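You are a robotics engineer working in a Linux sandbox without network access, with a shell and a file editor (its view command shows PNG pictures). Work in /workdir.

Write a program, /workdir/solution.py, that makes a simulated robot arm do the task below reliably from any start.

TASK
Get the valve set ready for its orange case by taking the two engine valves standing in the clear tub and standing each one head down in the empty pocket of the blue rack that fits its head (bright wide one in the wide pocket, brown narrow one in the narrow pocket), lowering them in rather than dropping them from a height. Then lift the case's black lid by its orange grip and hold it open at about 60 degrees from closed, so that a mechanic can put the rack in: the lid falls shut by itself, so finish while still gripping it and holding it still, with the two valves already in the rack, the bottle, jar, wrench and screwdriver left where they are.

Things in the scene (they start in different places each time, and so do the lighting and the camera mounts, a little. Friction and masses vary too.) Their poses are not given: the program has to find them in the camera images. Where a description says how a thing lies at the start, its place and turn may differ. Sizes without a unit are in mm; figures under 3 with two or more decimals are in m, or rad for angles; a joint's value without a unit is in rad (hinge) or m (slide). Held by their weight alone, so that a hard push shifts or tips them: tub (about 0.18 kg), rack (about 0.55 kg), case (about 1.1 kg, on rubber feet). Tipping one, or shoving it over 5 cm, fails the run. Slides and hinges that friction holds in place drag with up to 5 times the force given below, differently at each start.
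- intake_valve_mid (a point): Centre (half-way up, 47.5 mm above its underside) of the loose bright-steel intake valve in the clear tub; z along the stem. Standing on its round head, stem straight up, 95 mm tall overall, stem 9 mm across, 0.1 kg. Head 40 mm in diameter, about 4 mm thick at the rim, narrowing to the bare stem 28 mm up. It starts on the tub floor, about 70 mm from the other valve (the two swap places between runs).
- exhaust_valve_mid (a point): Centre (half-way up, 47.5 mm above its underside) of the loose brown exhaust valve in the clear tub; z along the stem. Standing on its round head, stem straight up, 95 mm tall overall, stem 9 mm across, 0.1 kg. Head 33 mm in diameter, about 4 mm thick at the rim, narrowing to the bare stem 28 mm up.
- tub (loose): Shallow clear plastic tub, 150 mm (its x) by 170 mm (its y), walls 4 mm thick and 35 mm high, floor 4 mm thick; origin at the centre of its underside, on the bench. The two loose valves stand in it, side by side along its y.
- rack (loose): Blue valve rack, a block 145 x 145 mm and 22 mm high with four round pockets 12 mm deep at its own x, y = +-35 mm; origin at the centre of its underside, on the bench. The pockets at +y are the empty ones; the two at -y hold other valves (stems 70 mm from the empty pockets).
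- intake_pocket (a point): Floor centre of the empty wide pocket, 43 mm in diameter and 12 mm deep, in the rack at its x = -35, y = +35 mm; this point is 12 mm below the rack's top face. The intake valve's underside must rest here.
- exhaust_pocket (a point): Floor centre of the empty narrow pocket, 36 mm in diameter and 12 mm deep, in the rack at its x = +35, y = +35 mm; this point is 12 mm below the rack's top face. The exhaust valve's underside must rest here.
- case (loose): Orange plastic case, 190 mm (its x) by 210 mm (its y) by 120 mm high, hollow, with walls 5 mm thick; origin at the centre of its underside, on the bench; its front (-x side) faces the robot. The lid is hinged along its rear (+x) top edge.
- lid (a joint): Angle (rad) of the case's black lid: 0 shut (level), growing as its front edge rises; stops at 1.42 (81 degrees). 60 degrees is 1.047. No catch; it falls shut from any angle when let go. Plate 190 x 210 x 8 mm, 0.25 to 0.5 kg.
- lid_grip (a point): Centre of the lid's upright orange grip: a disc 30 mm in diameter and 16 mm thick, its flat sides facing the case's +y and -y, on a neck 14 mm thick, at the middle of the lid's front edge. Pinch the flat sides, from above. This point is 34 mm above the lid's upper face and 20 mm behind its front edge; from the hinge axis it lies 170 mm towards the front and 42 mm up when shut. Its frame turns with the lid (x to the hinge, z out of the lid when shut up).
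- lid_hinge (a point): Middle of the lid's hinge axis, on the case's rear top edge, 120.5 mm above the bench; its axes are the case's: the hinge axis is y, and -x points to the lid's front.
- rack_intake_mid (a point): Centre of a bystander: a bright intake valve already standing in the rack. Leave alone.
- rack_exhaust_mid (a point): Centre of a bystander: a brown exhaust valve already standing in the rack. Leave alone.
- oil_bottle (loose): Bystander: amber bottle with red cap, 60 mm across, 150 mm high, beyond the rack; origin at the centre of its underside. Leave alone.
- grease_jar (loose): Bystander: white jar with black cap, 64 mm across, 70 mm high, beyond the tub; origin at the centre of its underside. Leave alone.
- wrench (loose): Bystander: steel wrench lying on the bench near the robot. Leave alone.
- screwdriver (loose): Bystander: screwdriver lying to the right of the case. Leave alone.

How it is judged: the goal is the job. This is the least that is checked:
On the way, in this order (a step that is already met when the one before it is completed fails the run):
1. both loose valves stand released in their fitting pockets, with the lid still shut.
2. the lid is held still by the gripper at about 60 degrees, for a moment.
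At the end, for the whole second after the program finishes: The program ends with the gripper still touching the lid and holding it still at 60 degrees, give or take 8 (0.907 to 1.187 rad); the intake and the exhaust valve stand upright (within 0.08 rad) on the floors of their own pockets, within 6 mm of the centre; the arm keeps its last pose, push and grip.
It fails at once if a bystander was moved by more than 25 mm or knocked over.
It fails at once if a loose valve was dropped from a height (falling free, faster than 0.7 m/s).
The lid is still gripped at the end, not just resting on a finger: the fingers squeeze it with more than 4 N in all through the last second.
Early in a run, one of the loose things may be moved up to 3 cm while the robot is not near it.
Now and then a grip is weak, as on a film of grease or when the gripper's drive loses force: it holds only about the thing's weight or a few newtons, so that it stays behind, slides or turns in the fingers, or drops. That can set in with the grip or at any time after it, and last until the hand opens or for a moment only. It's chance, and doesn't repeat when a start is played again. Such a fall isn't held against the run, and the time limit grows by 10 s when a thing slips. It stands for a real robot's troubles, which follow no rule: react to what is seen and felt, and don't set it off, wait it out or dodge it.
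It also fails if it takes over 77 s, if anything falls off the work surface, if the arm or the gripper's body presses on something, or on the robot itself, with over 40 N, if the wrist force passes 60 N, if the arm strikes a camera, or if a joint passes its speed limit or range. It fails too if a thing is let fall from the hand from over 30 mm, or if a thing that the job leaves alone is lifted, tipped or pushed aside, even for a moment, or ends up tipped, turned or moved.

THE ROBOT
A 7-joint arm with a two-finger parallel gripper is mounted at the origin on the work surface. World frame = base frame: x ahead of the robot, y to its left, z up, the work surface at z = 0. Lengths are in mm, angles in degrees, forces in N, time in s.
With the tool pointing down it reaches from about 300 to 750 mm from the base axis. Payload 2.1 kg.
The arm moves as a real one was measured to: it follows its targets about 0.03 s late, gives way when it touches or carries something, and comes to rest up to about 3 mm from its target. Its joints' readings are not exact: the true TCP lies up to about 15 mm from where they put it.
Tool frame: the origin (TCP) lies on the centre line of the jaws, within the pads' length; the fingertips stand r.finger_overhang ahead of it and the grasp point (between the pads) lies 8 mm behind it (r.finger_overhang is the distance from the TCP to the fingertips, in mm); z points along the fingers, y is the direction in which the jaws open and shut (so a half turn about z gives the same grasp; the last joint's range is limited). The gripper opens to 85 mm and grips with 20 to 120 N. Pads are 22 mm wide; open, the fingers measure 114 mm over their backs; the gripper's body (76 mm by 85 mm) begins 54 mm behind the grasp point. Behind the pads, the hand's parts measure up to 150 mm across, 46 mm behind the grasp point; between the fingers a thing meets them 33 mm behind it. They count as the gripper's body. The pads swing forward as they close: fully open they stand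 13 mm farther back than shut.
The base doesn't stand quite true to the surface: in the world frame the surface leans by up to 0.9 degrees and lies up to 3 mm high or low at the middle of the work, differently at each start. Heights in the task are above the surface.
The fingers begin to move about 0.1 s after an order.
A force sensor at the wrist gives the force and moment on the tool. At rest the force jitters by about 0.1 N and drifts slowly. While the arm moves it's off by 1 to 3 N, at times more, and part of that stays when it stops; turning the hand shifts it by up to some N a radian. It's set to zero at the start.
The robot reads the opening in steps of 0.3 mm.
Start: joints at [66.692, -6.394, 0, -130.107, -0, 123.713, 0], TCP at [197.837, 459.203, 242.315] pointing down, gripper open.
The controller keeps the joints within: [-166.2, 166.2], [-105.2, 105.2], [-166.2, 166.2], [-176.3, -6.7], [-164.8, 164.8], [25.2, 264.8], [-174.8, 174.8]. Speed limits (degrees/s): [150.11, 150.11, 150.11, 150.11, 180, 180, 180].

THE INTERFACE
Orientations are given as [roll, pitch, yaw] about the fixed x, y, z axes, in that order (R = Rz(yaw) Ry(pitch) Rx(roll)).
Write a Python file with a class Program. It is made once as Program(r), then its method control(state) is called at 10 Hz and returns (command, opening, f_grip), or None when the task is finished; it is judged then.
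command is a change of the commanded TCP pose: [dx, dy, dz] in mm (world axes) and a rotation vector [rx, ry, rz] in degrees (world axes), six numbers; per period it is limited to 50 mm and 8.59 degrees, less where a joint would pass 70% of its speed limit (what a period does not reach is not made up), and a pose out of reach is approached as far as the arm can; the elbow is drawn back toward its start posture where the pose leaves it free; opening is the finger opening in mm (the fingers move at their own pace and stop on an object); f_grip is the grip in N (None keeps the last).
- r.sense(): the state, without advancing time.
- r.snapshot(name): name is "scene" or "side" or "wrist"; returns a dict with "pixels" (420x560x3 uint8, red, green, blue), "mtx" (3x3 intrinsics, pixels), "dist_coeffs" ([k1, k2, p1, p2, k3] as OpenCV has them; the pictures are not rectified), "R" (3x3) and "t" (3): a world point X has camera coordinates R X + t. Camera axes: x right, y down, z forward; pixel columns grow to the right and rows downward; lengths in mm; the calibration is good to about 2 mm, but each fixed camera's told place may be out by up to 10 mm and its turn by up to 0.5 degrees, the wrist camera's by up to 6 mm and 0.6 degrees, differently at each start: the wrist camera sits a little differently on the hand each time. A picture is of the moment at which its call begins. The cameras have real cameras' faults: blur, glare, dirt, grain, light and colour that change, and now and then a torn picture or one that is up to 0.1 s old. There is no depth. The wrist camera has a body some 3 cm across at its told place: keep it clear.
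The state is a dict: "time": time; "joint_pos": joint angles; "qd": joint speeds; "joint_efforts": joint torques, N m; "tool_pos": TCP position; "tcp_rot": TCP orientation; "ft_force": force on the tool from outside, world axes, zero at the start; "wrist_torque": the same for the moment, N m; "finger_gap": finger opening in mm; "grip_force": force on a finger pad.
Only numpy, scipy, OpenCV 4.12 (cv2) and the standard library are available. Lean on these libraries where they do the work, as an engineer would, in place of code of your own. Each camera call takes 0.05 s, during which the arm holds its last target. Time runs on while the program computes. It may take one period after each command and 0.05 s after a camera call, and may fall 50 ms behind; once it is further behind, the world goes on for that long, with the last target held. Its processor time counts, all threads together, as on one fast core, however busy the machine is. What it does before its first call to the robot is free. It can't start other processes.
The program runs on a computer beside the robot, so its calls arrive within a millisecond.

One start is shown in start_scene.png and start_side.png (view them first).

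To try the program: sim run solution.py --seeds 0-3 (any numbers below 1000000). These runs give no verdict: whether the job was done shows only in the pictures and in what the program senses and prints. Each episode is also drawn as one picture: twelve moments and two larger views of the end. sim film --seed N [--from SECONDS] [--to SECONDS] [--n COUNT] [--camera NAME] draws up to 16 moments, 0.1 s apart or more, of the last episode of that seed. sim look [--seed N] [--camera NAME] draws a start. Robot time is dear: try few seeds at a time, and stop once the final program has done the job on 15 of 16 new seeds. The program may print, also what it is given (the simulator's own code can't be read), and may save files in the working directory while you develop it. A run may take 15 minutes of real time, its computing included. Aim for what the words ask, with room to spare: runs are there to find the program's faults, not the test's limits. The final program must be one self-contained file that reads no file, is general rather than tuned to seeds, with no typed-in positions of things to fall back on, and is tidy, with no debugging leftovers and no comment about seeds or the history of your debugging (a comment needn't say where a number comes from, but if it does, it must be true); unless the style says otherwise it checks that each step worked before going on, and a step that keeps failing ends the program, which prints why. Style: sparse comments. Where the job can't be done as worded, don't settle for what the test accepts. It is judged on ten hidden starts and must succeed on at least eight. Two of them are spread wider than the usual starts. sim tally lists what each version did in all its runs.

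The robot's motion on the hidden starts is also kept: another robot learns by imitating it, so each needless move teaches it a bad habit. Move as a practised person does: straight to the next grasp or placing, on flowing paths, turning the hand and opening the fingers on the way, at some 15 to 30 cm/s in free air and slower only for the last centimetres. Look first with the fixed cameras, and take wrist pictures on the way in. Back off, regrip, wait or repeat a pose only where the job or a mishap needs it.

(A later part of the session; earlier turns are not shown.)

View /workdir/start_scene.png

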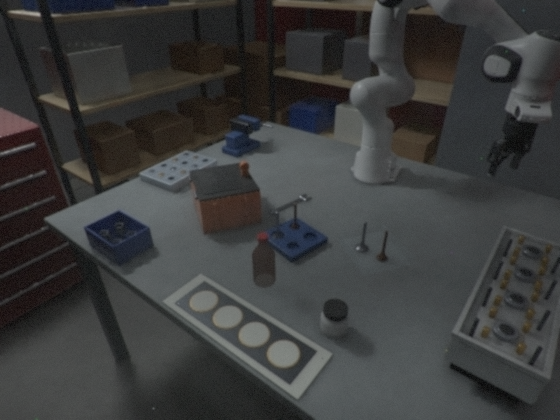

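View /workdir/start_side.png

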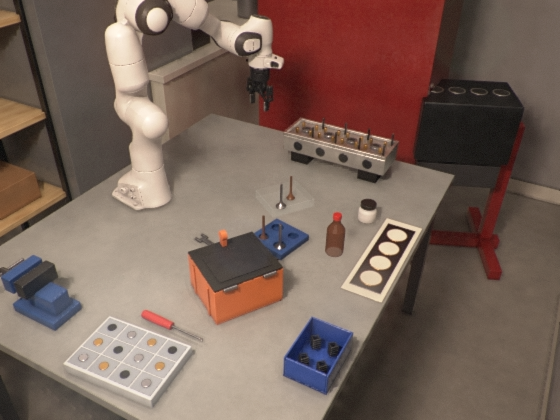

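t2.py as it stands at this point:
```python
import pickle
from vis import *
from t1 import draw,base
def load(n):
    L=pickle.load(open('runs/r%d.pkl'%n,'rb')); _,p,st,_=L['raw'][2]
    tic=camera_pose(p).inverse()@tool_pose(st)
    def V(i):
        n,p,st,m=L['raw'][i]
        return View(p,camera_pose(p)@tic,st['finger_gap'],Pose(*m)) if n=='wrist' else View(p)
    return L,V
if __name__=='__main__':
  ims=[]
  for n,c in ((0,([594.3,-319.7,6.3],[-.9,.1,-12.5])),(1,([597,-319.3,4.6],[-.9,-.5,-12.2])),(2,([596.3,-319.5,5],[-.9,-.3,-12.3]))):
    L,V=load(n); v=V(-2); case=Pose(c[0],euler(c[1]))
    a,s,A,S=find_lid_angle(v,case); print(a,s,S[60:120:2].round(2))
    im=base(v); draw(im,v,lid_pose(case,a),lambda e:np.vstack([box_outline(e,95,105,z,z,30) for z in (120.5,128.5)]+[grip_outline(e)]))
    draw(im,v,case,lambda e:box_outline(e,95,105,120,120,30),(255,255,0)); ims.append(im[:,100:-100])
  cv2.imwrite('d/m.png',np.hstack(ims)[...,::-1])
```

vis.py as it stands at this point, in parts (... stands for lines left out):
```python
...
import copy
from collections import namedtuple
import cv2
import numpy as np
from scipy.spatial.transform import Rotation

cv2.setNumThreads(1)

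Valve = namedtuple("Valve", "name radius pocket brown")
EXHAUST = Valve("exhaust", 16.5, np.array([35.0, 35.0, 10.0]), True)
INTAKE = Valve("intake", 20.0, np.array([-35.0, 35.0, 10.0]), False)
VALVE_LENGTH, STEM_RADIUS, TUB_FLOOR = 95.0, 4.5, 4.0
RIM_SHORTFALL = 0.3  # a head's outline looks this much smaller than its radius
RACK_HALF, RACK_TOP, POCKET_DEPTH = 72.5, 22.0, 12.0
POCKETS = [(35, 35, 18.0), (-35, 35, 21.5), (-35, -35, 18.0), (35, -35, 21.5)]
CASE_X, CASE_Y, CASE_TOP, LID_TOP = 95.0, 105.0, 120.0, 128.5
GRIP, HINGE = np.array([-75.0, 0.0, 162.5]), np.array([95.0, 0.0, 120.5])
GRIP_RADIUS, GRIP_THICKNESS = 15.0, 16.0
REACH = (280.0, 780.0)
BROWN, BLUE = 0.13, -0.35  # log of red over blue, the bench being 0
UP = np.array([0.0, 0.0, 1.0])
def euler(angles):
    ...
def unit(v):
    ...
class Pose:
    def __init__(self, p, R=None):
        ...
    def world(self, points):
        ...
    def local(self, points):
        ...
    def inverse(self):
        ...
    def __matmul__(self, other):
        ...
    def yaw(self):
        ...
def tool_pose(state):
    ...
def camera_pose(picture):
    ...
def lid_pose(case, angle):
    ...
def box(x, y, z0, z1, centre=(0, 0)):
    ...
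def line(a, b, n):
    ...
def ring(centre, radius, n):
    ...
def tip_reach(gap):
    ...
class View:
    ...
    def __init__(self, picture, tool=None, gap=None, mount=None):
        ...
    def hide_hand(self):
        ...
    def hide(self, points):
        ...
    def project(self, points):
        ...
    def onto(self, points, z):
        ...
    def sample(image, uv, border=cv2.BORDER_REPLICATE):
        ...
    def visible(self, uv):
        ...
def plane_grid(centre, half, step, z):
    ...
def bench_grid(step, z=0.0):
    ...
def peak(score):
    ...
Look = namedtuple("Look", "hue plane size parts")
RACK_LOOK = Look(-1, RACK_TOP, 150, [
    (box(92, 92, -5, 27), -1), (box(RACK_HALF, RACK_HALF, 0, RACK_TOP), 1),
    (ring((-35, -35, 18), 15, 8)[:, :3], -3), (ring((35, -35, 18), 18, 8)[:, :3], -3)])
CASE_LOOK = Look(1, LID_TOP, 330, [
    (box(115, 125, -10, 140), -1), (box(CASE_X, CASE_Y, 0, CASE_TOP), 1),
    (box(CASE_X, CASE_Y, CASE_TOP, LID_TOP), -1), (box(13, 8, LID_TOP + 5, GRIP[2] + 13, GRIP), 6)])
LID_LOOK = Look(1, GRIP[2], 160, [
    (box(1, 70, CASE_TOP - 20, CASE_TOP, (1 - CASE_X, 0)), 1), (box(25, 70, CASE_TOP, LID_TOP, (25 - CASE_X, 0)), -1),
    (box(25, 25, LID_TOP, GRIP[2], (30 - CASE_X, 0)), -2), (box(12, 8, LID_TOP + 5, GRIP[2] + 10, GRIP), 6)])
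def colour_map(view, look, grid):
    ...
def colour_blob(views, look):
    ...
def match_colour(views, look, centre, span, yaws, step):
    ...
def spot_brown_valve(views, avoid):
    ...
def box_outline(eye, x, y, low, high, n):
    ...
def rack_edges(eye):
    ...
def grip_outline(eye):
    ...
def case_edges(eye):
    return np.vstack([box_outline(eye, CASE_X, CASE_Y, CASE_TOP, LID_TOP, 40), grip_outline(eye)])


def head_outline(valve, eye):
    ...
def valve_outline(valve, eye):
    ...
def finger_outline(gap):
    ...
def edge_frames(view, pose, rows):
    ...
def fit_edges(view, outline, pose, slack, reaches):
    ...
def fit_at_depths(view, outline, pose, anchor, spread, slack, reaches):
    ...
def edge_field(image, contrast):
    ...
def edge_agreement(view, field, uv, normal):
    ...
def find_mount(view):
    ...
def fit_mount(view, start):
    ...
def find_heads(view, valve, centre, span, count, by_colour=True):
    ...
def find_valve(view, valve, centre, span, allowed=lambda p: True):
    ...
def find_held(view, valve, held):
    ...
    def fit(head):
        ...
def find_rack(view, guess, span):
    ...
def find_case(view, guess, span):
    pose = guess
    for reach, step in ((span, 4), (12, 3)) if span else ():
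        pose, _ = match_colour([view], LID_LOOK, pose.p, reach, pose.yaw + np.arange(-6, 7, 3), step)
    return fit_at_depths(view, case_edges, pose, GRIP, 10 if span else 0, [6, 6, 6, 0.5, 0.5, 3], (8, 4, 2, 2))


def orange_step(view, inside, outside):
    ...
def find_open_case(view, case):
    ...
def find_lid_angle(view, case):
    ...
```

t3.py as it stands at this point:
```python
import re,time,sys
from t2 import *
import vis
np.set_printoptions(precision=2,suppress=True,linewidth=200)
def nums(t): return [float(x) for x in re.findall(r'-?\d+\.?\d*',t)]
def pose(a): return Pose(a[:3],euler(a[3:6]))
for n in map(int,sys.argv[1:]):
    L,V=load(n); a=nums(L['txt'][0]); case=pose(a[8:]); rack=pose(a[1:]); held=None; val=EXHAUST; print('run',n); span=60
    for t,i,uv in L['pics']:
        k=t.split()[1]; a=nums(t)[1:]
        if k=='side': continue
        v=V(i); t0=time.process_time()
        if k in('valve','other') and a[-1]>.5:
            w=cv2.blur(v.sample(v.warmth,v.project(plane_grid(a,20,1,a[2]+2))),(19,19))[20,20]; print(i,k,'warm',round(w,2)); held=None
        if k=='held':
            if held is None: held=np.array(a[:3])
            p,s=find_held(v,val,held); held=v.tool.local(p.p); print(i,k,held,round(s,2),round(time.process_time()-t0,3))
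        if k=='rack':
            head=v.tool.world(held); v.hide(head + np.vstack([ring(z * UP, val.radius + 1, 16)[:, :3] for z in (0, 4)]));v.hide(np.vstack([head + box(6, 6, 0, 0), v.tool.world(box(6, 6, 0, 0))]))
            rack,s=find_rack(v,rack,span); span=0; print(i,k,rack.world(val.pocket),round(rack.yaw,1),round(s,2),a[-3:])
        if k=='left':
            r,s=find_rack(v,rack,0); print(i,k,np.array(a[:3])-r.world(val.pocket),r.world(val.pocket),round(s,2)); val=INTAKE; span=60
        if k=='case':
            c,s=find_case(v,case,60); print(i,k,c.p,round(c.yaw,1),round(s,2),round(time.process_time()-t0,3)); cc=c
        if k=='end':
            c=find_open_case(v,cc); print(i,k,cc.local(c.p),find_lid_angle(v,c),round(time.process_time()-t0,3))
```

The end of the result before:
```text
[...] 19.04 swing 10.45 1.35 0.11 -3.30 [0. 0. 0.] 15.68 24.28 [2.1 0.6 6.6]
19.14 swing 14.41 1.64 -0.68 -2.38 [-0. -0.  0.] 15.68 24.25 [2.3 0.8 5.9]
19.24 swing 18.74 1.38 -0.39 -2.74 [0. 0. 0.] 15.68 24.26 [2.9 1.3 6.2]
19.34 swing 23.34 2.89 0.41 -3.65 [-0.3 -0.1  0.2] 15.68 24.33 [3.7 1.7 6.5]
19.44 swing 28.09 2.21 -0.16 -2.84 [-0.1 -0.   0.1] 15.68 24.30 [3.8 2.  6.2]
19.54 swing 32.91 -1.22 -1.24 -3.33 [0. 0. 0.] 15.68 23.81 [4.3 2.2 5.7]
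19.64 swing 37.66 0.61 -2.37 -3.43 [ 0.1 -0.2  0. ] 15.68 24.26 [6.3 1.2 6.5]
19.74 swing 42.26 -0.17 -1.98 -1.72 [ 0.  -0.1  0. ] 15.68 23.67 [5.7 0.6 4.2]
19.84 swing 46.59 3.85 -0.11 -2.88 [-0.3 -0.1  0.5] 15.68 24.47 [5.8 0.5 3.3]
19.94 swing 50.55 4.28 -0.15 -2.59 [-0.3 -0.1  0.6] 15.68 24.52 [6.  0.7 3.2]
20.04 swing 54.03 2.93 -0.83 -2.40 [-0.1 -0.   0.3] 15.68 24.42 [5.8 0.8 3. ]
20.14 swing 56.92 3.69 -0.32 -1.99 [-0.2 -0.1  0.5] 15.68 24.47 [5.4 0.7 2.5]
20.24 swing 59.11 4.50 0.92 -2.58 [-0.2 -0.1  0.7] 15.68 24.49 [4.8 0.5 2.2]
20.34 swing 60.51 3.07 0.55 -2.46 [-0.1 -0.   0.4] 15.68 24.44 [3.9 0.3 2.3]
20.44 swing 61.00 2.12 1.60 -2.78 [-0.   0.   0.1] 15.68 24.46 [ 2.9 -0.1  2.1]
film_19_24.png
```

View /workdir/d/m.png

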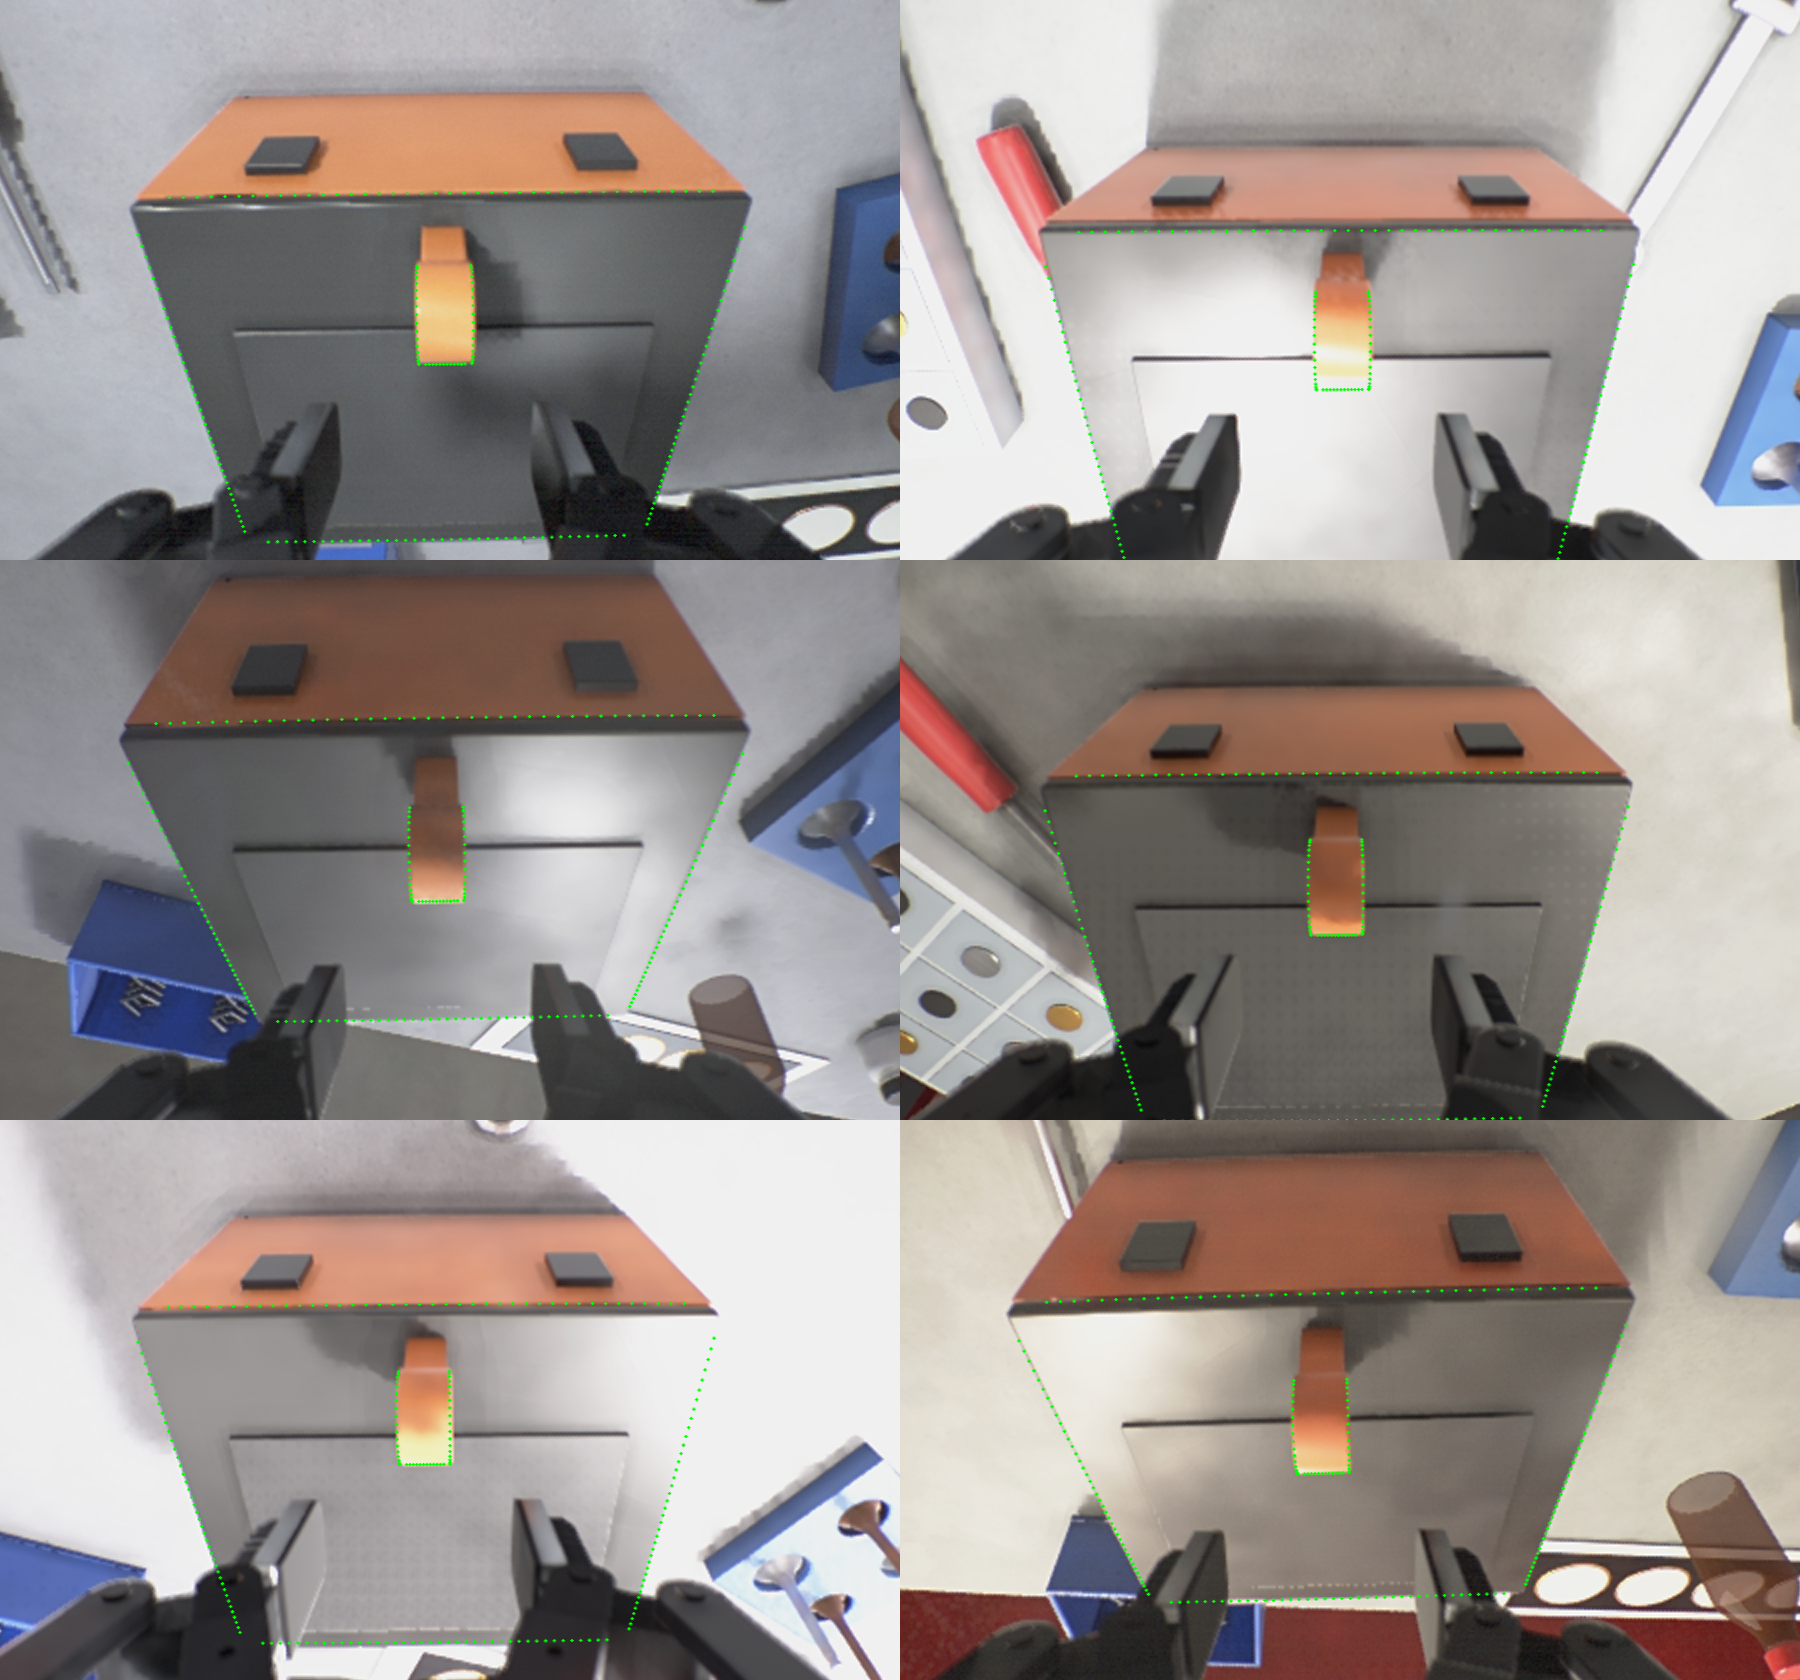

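```bash
cd /workdir; python3 - <<'E'
s=open('vis.py').read()
s=s.replace("RIM_SHORTFALL = 0.3 ","RIM_SHORTFALL = 0.42 ")
s=s.replace('''    return np.vstack([box_outline(eye, CASE_X, CASE_Y, CASE_TOP, LID_TOP, 40), grip_outline(eye)])''','''    front = line([-CASE_X, -90, LID_TOP], [-CASE_X, 90, LID_TOP], 20)
    return np.vstack([box_outline(eye, CASE_X, CASE_Y, CASE_TOP, LID_TOP, 40), front, grip_outline(eye)])''')
s=s.replace('''    return fit_at_depths(view, case_edges, pose, GRIP, 10 if span else 0, [6, 6, 6, 0.5, 0.5, 3], (8, 4, 2, 2))''','''    fits = [fit_at_depths(view, case_edges, pose, GRIP, 8, [6, 6, 6, 0.5, 0.5, 3], reaches)
            for reaches in ((8, 4, 2, 2), (3, 3, 2, 2))]
    return max(fits, key=lambda fit: fit[1])''')
open('vis.py','w').write(s)
E
python3 t3.py 6 7 8 9 10 11 | grep -E 'run|case|end'
cat > inject.py <<'E'

_P2 = Program
class Program(_P2):
    k = None; done = False
    def carry_valve(s, valve):
        if valve.name == WHICH and not s.done: s.k = 0; s.done = True
        yield from super().carry_valve(valve)
    def control(s, st):
        c = super().control(st)
        if c and s.k is not None:
            s.k += 1
            if WHEN <= s.k < WHEN + 2: c = (c[0], 14, c[2])
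        return c
E
cat > peek.py <<'E'

def _attempt(s, what, step):
    try: yield from step()
    except Mishap as m:
        print(m)
        v = EXHAUST if 'exh' in what else INTAKE
        p = s.places[v.name]; dbg('lost', p, s.rack, s.yaw)
        s.path.move(0.8, xy=p+[40,0,0], z=280)
        yield from s.wait(0.9)
        for i in range(3):
            dbg('peek', view=s.wrist()); yield from s.wait(0.7)
        raise Failure('peeked')
_Base.attempt=_attempt
E
i=0; for c in "20 exhaust 7" "22 exhaust 13" "25 exhaust 5" "24 exhaust 16"; do set -- $c; (cat vis.py task.py dbg.py inject.py peek.py; echo "WHICH,WHEN='$2',$3") > dev$i.py; sim run dev$i.py --seeds $1; i=$((i+1)); done
```

```text
run 6
15 case [ 574.74 -254.53    0.85] -5.0 0.68 0.097
16 case [ 574.72 -251.43    8.91] -5.1 0.93 0.061
17 end [0. 0. 0.] (np.float64(60.0), np.float64(0.8067966014783329)) 0.078
18 end [-1.  0. -0.] (np.float64(60.375), np.float64(0.8050074029436114)) 0.071
run 7
16 case [ 485.5  -327.74    7.76] 1.3 0.64 0.074
17 case [ 484.1  -327.5     9.61] 2.7 0.86 0.081
18 end [ 2. -0.  0.] (np.float64(60.5), np.float64(0.8720008707955095)) 0.065
19 end [ 2. -0.  0.] (np.float64(60.5), np.float64(0.8716147583077184)) 0.064
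run 8
15 case [ 603.21 -305.38    3.75] 25.7 0.76 0.092
16 case [ 602.22 -306.47    4.24] 25.8 0.81 0.103
17 end [ 5.  0. -0.] (np.float64(60.25), np.float64(0.6774313174187588)) 0.08
18 end [ 5.  0. -0.] (np.float64(60.25), np.float64(0.673486734434011)) 0.072
run 9
17 case [ 505.47 -362.12    9.98] -35.0 0.96 0.024
18 case [ 504.1  -362.67   10.55] -35.1 0.9 0.037
19 end [-1. -0.  0.] (np.float64(60.25), np.float64(0.866291191004789)) 0.04
20 end [-1. -0.  0.] (np.float64(60.25), np.float64(0.8593775598117287)) 0.04
run 10
15 case [ 572.03 -170.01    3.12] 21.9 0.8 0.055
16 case [ 568.87 -171.07    2.25] 21.9 0.79 0.051
17 end [ 7. -0. -0.] (np.float64(57.625), np.float64(0.8377270184591253)) 0.04
18 end [ 6. -0. -0.] (np.float64(57.875), np.float64(0.8223847776177338)) 0.042
run 11
15 case [ 608.46 -290.94    8.27] 7.3 0.79 0.054
16 case [ 608.4  -290.58    6.82] 7.4 0.84 0.06
17 end [ 5.  0. -0.] (np.float64(59.75), np.float64(0.7730868863431432)) 0.063
18 end [ 5.  0. -0.] (np.float64(59.75), np.float64(0.7697535581043559)) 0.064
seed 20: ran (9.65 s, 0.1 s of it while the program computed)
  peaks (forces smoothed over 0.04 s; joint_speed as a share of its limit): {'wrist_N': 3.42, 'joint_speed': 0.25}
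  printed:
    it slipped out of the fingers
    Stopped: peeked
    log 12
seed 20 drawn, picture: /workdir/pics/film_20_20.png
1 run
seed 22: ran (9.93 s, 0.08 s of it while the program computed)
  peaks (forces smoothed over 0.04 s; joint_speed as a share of its limit): {'wrist_N': 3.08, 'joint_speed': 0.21}
  printed:
    it slipped out of the fingers
    Stopped: peeked
    log 13
seed 22 drawn, picture: /workdir/pics/film_21_22.png
1 run
seed 25: ran (9.51 s, 0.06 s of it while the program computed)
  peaks (forces smoothed over 0.04 s; joint_speed as a share of its limit): {'wrist_N': 2.76, 'joint_speed': 0.22}
  printed:
    it slipped out of the fingers
    Stopped: peeked
    log 14
seed 25 drawn, picture: /workdir/pics/film_22_25.png
1 run
seed 24: ran (10.0 s)
  peaks (forces smoothed over 0.04 s; joint_speed as a share of its limit): {'wrist_N': 2.6, 'joint_speed': 0.3}
  printed:
    it slipped out of the fingers
    Stopped: peeked
    log 15
seed 24 drawn, picture: /workdir/pics/film_23_24.png
1 run
```

```bash
cd /workdir; cat > t5.py <<'E'
import sys,pickle,cv2,numpy as np
a=[]
for n in sys.argv[1:]:
    L=pickle.load(open('runs/r%s.pkl'%n,'rb'))
    print([t for t in L['txt'] if 'lost' in t])
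    a.append(np.hstack([L['raw'][i][1]['pixels'][:330,:,::-1] for t,i,uv in L['pics'] if 'peek' in t]))
cv2.imwrite('d/m.png',np.vstack(a))
E
python3 t5.py 12 13 14 15
```

View /workdir/d/m.png

```text
['5.20 lost [485.2 148.4   4.6] [607.  61.   0.][0. 0. 5.] 5.74']
['5.48 lost [518.2  96.1   7.2] [488.  -3.   0.][0. 0. 0.] -0.35']
['5.06 lost [564.5 319.7   8.5] [472.   0.   0.][0. 0. 0.] 0.00']
['5.55 lost [630.2 205.4   4.6] [602.1 183.7   9.5][ -0.1  -0.4 -15.1] 16.91']
```

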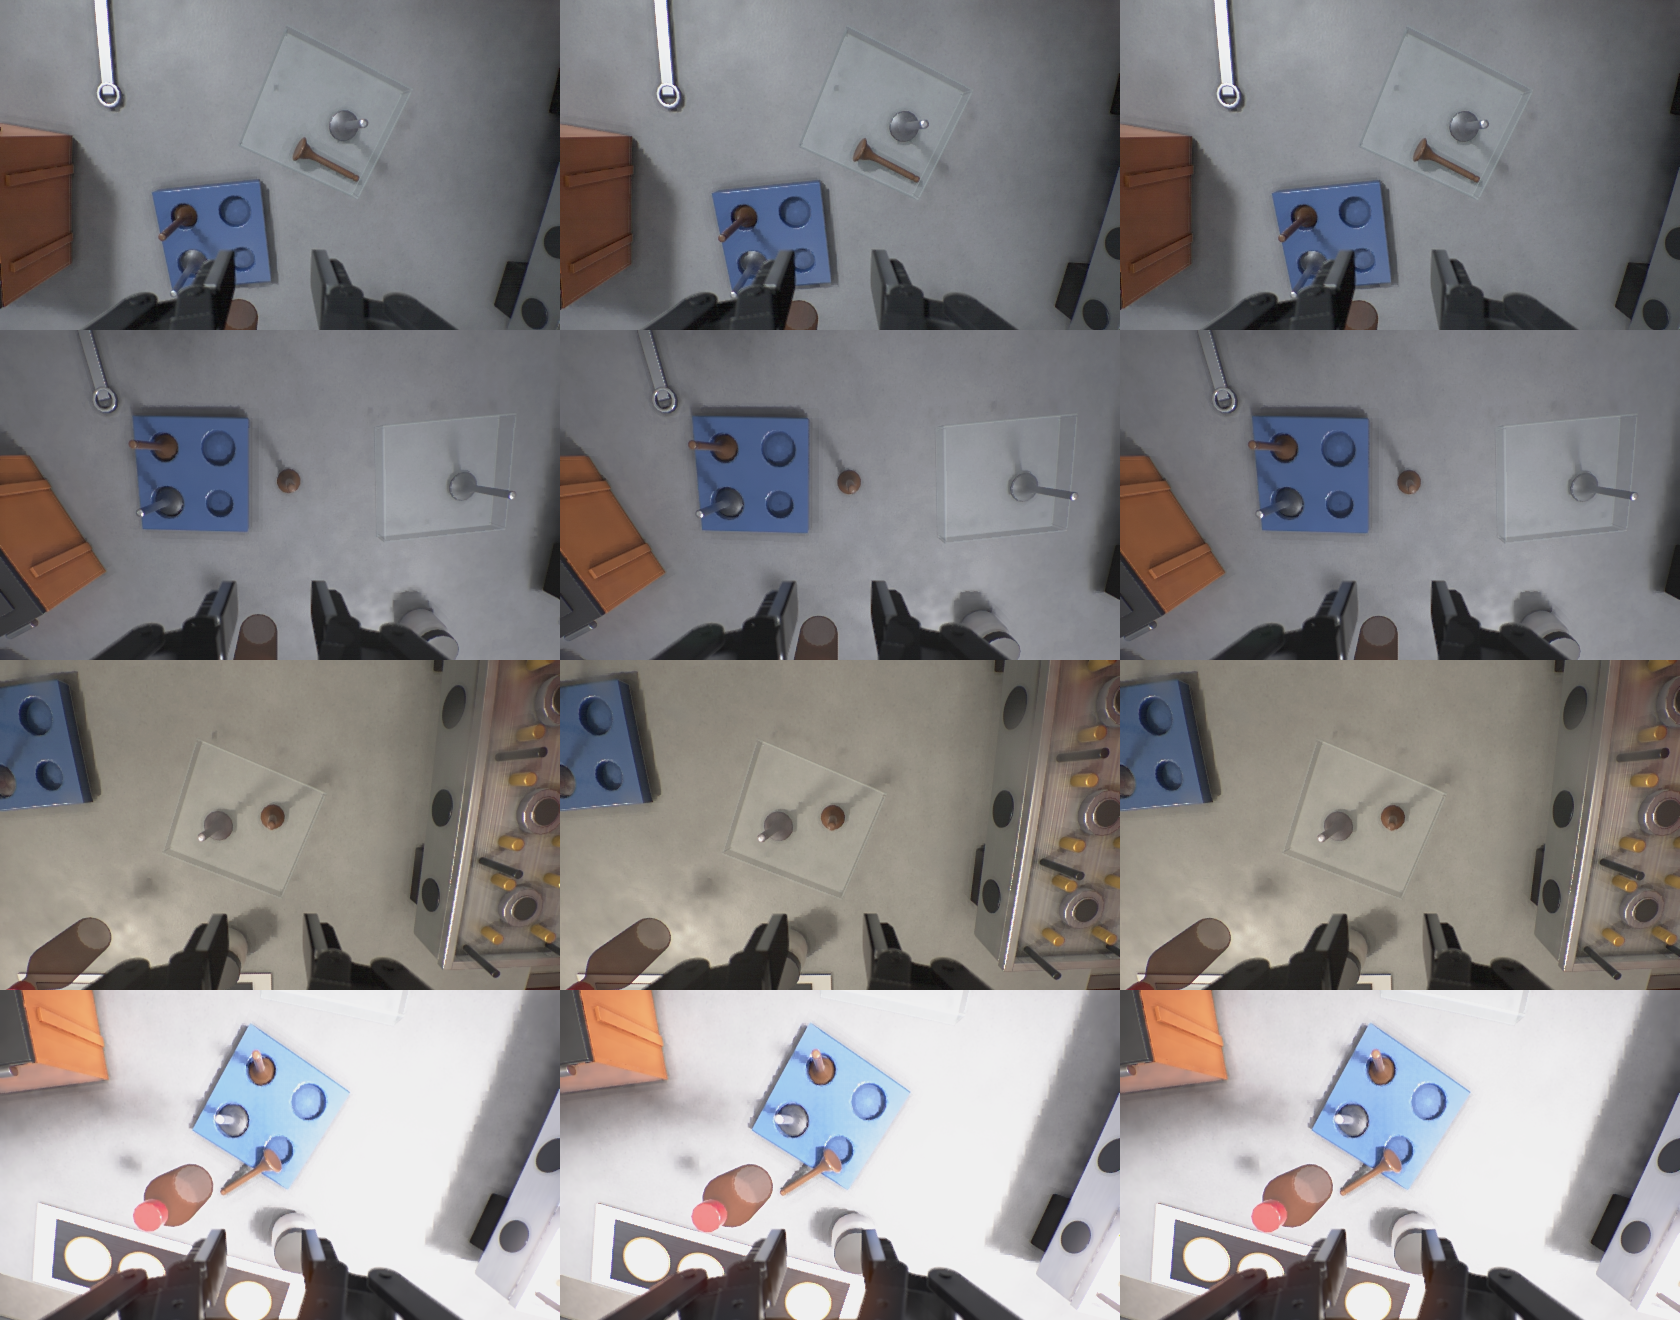

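```bash
cd /workdir; cat >> vis.py <<'E'


# ---------------------------------------------------------------- a valve that has fallen

def side_outline(valve, eye):
    """Silhouette of a valve seen from the side."""
    toward = unit(eye * [1, 1, 0])
    across = np.cross(UP, toward)
    heights = np.array([7.0, 10, 13, 16, 19, 22, 25])
    radii = STEM_RADIUS + (valve.radius - STEM_RADIUS) * ((NECK_HEIGHT - heights) / (NECK_HEIGHT - 3)) ** FLARE
    rows = []
    for side in (-across, across):
        flare = radii[:, None] * side + heights[:, None] * UP
        rows += [np.hstack([flare, unit(np.gradient(flare, axis=0))]),
                 line(STEM_RADIUS * side + 32 * UP, STEM_RADIUS * side + 90 * UP, 16)]
    for z, radius, n, way in ((0, valve.radius - RIM_SHORTFALL, 48, -1), (VALVE_LENGTH, STEM_RADIUS, 12, 1)):
        rim = ring(z * UP, radius, n)
        rows.append(rim[(rim[:, :3] @ toward) * np.sign(way * (eye[2] - z)) < 0])
    return np.vstack(rows)


def lying_pose(valve, middle, heading, slope=0.0):
    """A valve on its side, its stem pointing along heading and sloping down, more than it would on a level."""
    rest = np.degrees(np.arcsin((valve.radius - STEM_RADIUS) / VALVE_LENGTH))
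    R = euler([0, 90 + rest + slope, heading])
    return Pose(middle - R[:, 2] * VALVE_LENGTH / 2, R)


def refit_lying(view, valve, pose, spread):
    pose, support = fit_at_depths(view, lambda eye: side_outline(valve, eye), pose, 45 * UP, spread,
                                  [6, 6, 6, 6, 6, 4], (4, 3, 2, 2))
    warmth = view.sample(view.warmth, view.project(pose.world(np.outer(np.linspace(5, 40, 8), UP))))
    return pose, support * ((np.median(warmth) > BROWN) == valve.brown)


def find_lying(view, valve, centre, span):
    """Pose and support of a valve lying near centre, which is on the bench."""
    step, n = 1.5, 42
    middle = centre + 14 * UP
    grid = plane_grid(middle, span + n * step, step, middle[2])
    uv = view.project(grid)
    field = [f * view.visible(uv) for f in edge_field(cv2.GaussianBlur(view.sample(view.image, uv), (0, 0), 1.0), 3.0)]
    candidates = []
    for heading in range(0, 360, 6):
        pose = lying_pose(valve, middle, heading)
        rows = side_outline(valve, pose.local(middle + 300 * UP))
        at = np.round((pose.world(rows[:, :3]) - middle)[:, :2] / step).astype(int) + n
        along = rows[:, 3:] @ pose.R.T
        angle = 2 * np.arctan2(along[:, 0], -along[:, 1])
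        score = 0
        for part, wave in zip(field, (np.cos(angle), np.sin(angle))):
            shape = np.zeros((2 * n + 1, 2 * n + 1), np.float32)
            np.add.at(shape, (at[:, 1], at[:, 0]), wave / len(at))
            score = score + cv2.matchTemplate(part, shape, cv2.TM_CCORR)
        i, j = peak(score)
        candidates.append((score[i, j], heading, grid[i + n, j + n]))
    fits = [refit_lying(view, valve, lying_pose(valve, at, heading, slope), 15)
            for _, heading, at in sorted(candidates, key=lambda c: -c[0])[:5] for slope in (0, -22, 15)]
    return max(fits, key=lambda fit: fit[1])


def find_leaning(view, valve, centre, span, allowed):
    """Pose and support of a valve whose head is caught on an edge."""
    field = edge_field(cv2.GaussianBlur(view.image, (0, 0), 1.2), 3.0)
    best = (None, 0.0)
    for head in filter(allowed, find_heads(view, valve, centre, span, 2)):
        poses = [Pose(head, euler([a, b, 0])) for a in range(-32, 33, 4) for b in range(-32, 33, 4)]
        scores = []
        for pose in poses:
            _, uv, _, normal = edge_frames(view, pose, valve_outline(valve, pose.local(view.camera.p)))
            scores.append(edge_agreement(view, field, uv, normal).mean())
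        fit = fit_at_depths(view, lambda eye: valve_outline(valve, eye), poses[np.argmax(scores)], 0 * UP, 10,
                            [5, 5, 5, 4, 4, 0], (4, 2, 2))
        best = max(best, fit, key=lambda fit: fit[1])
    return best
E
sed -i 's/^RIM_SHORTFALL/NECK_HEIGHT, FLARE = 28.0, 1.8\nRIM_SHORTFALL/' vis.py
cat > t6.py <<'E'
from t2 import *
import re,time,sys
np.set_printoptions(precision=2,suppress=True,linewidth=200)
def nums(t): return [float(x) for x in re.findall(r'-?\d+\.?\d*',t)]
ims=[]
for n in (12,13,14,15):
    L,V=load(n); c=np.array(nums([t for t in L['txt'] if 'lost' in t][0])[1:4]); v=V(-1)
    for val in (EXHAUST,INTAKE):
        t0=time.process_time(); p,s=find_lying(v,val,c-4*UP,150); t1=time.process_time()
        q,s2=find_leaning(v,val,c,150,lambda p:True); t2=time.process_time()
        print(n,val.name,p.p,p.R[:,2],round(s,2),round(t1-t0,2),'lean',q and (q.p,q.R[:,2]),round(s2,2),round(t2-t1,2))
        if n in(12,15) and val is EXHAUST:
            u=v.project(p.world(45*UP)).astype(int)
            for d in (0,1):
                im=base(v,8)
                if d: draw(im,v,p,lambda e:side_outline(val,e),f=8)
                ims.append(im[(u[1]-35)*8:(u[1]+35)*8,(u[0]-50)*8:(u[0]+50)*8])
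cv2.imwrite('d/m.png',np.vstack([np.hstack(ims[:2]),np.hstack(ims[2:])])[...,::-1])
E
python3 t6.py
```

View /workdir/d/m.png

```text
12 exhaust [481.32 173.66  18.82] [ 0.36  0.93 -0.13] 1.0 0.39 lean (array([591.02,  22.63,   4.71]), array([-0.03,  0.01,  1.  ])) 0.85 0.27
12 intake [481.23 175.98  34.2 ] [ 0.36  0.89 -0.28] 0.0 0.41 lean (array([447.33, 233.69,  -3.01]), array([-0.02, -0.11,  0.99])) 0.93 0.27
13 exhaust [430.8  -90.37  39.54] [-0.01  0.99 -0.12] 0.0 0.41 lean (array([471.57, -50.63,   8.07]), array([0., 0., 1.])) 0.89 0.27
13 intake [430.73 -81.18  35.25] [-0.05  0.92 -0.38] 0.63 0.41 lean (array([551.42,  13.23,  -6.38]), array([-0.13,  0.16,  0.98])) 0.71 0.28
14 exhaust [617.   162.97   6.87] [ 0.44  0.87 -0.22] 0.0 0.43 lean (array([571.68, 318.42,  11.1 ]), array([-0.04,  0.08,  1.  ])) 0.81 0.31
14 intake [683.15 329.15  10.24] [-0.3  -0.93 -0.2 ] 0.67 0.42 lean (array([583.2 , 244.33,  11.1 ]), array([-0.01,  0.02,  1.  ])) 0.93 0.26
15 exhaust [659.24 202.92  33.78] [ 0.75 -0.6  -0.29] 0.83 0.4 lean (array([560.5 , 157.27,  16.55]), array([0.04, 0.04, 1.  ])) 0.83 0.26
15 intake [812.29 235.77  54.25] [-0.89 -0.01 -0.45] 0.61 0.4 lean (array([628.59, 134.97,   9.72]), array([-0.03,  0.02,  1.  ])) 0.86 0.27
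```

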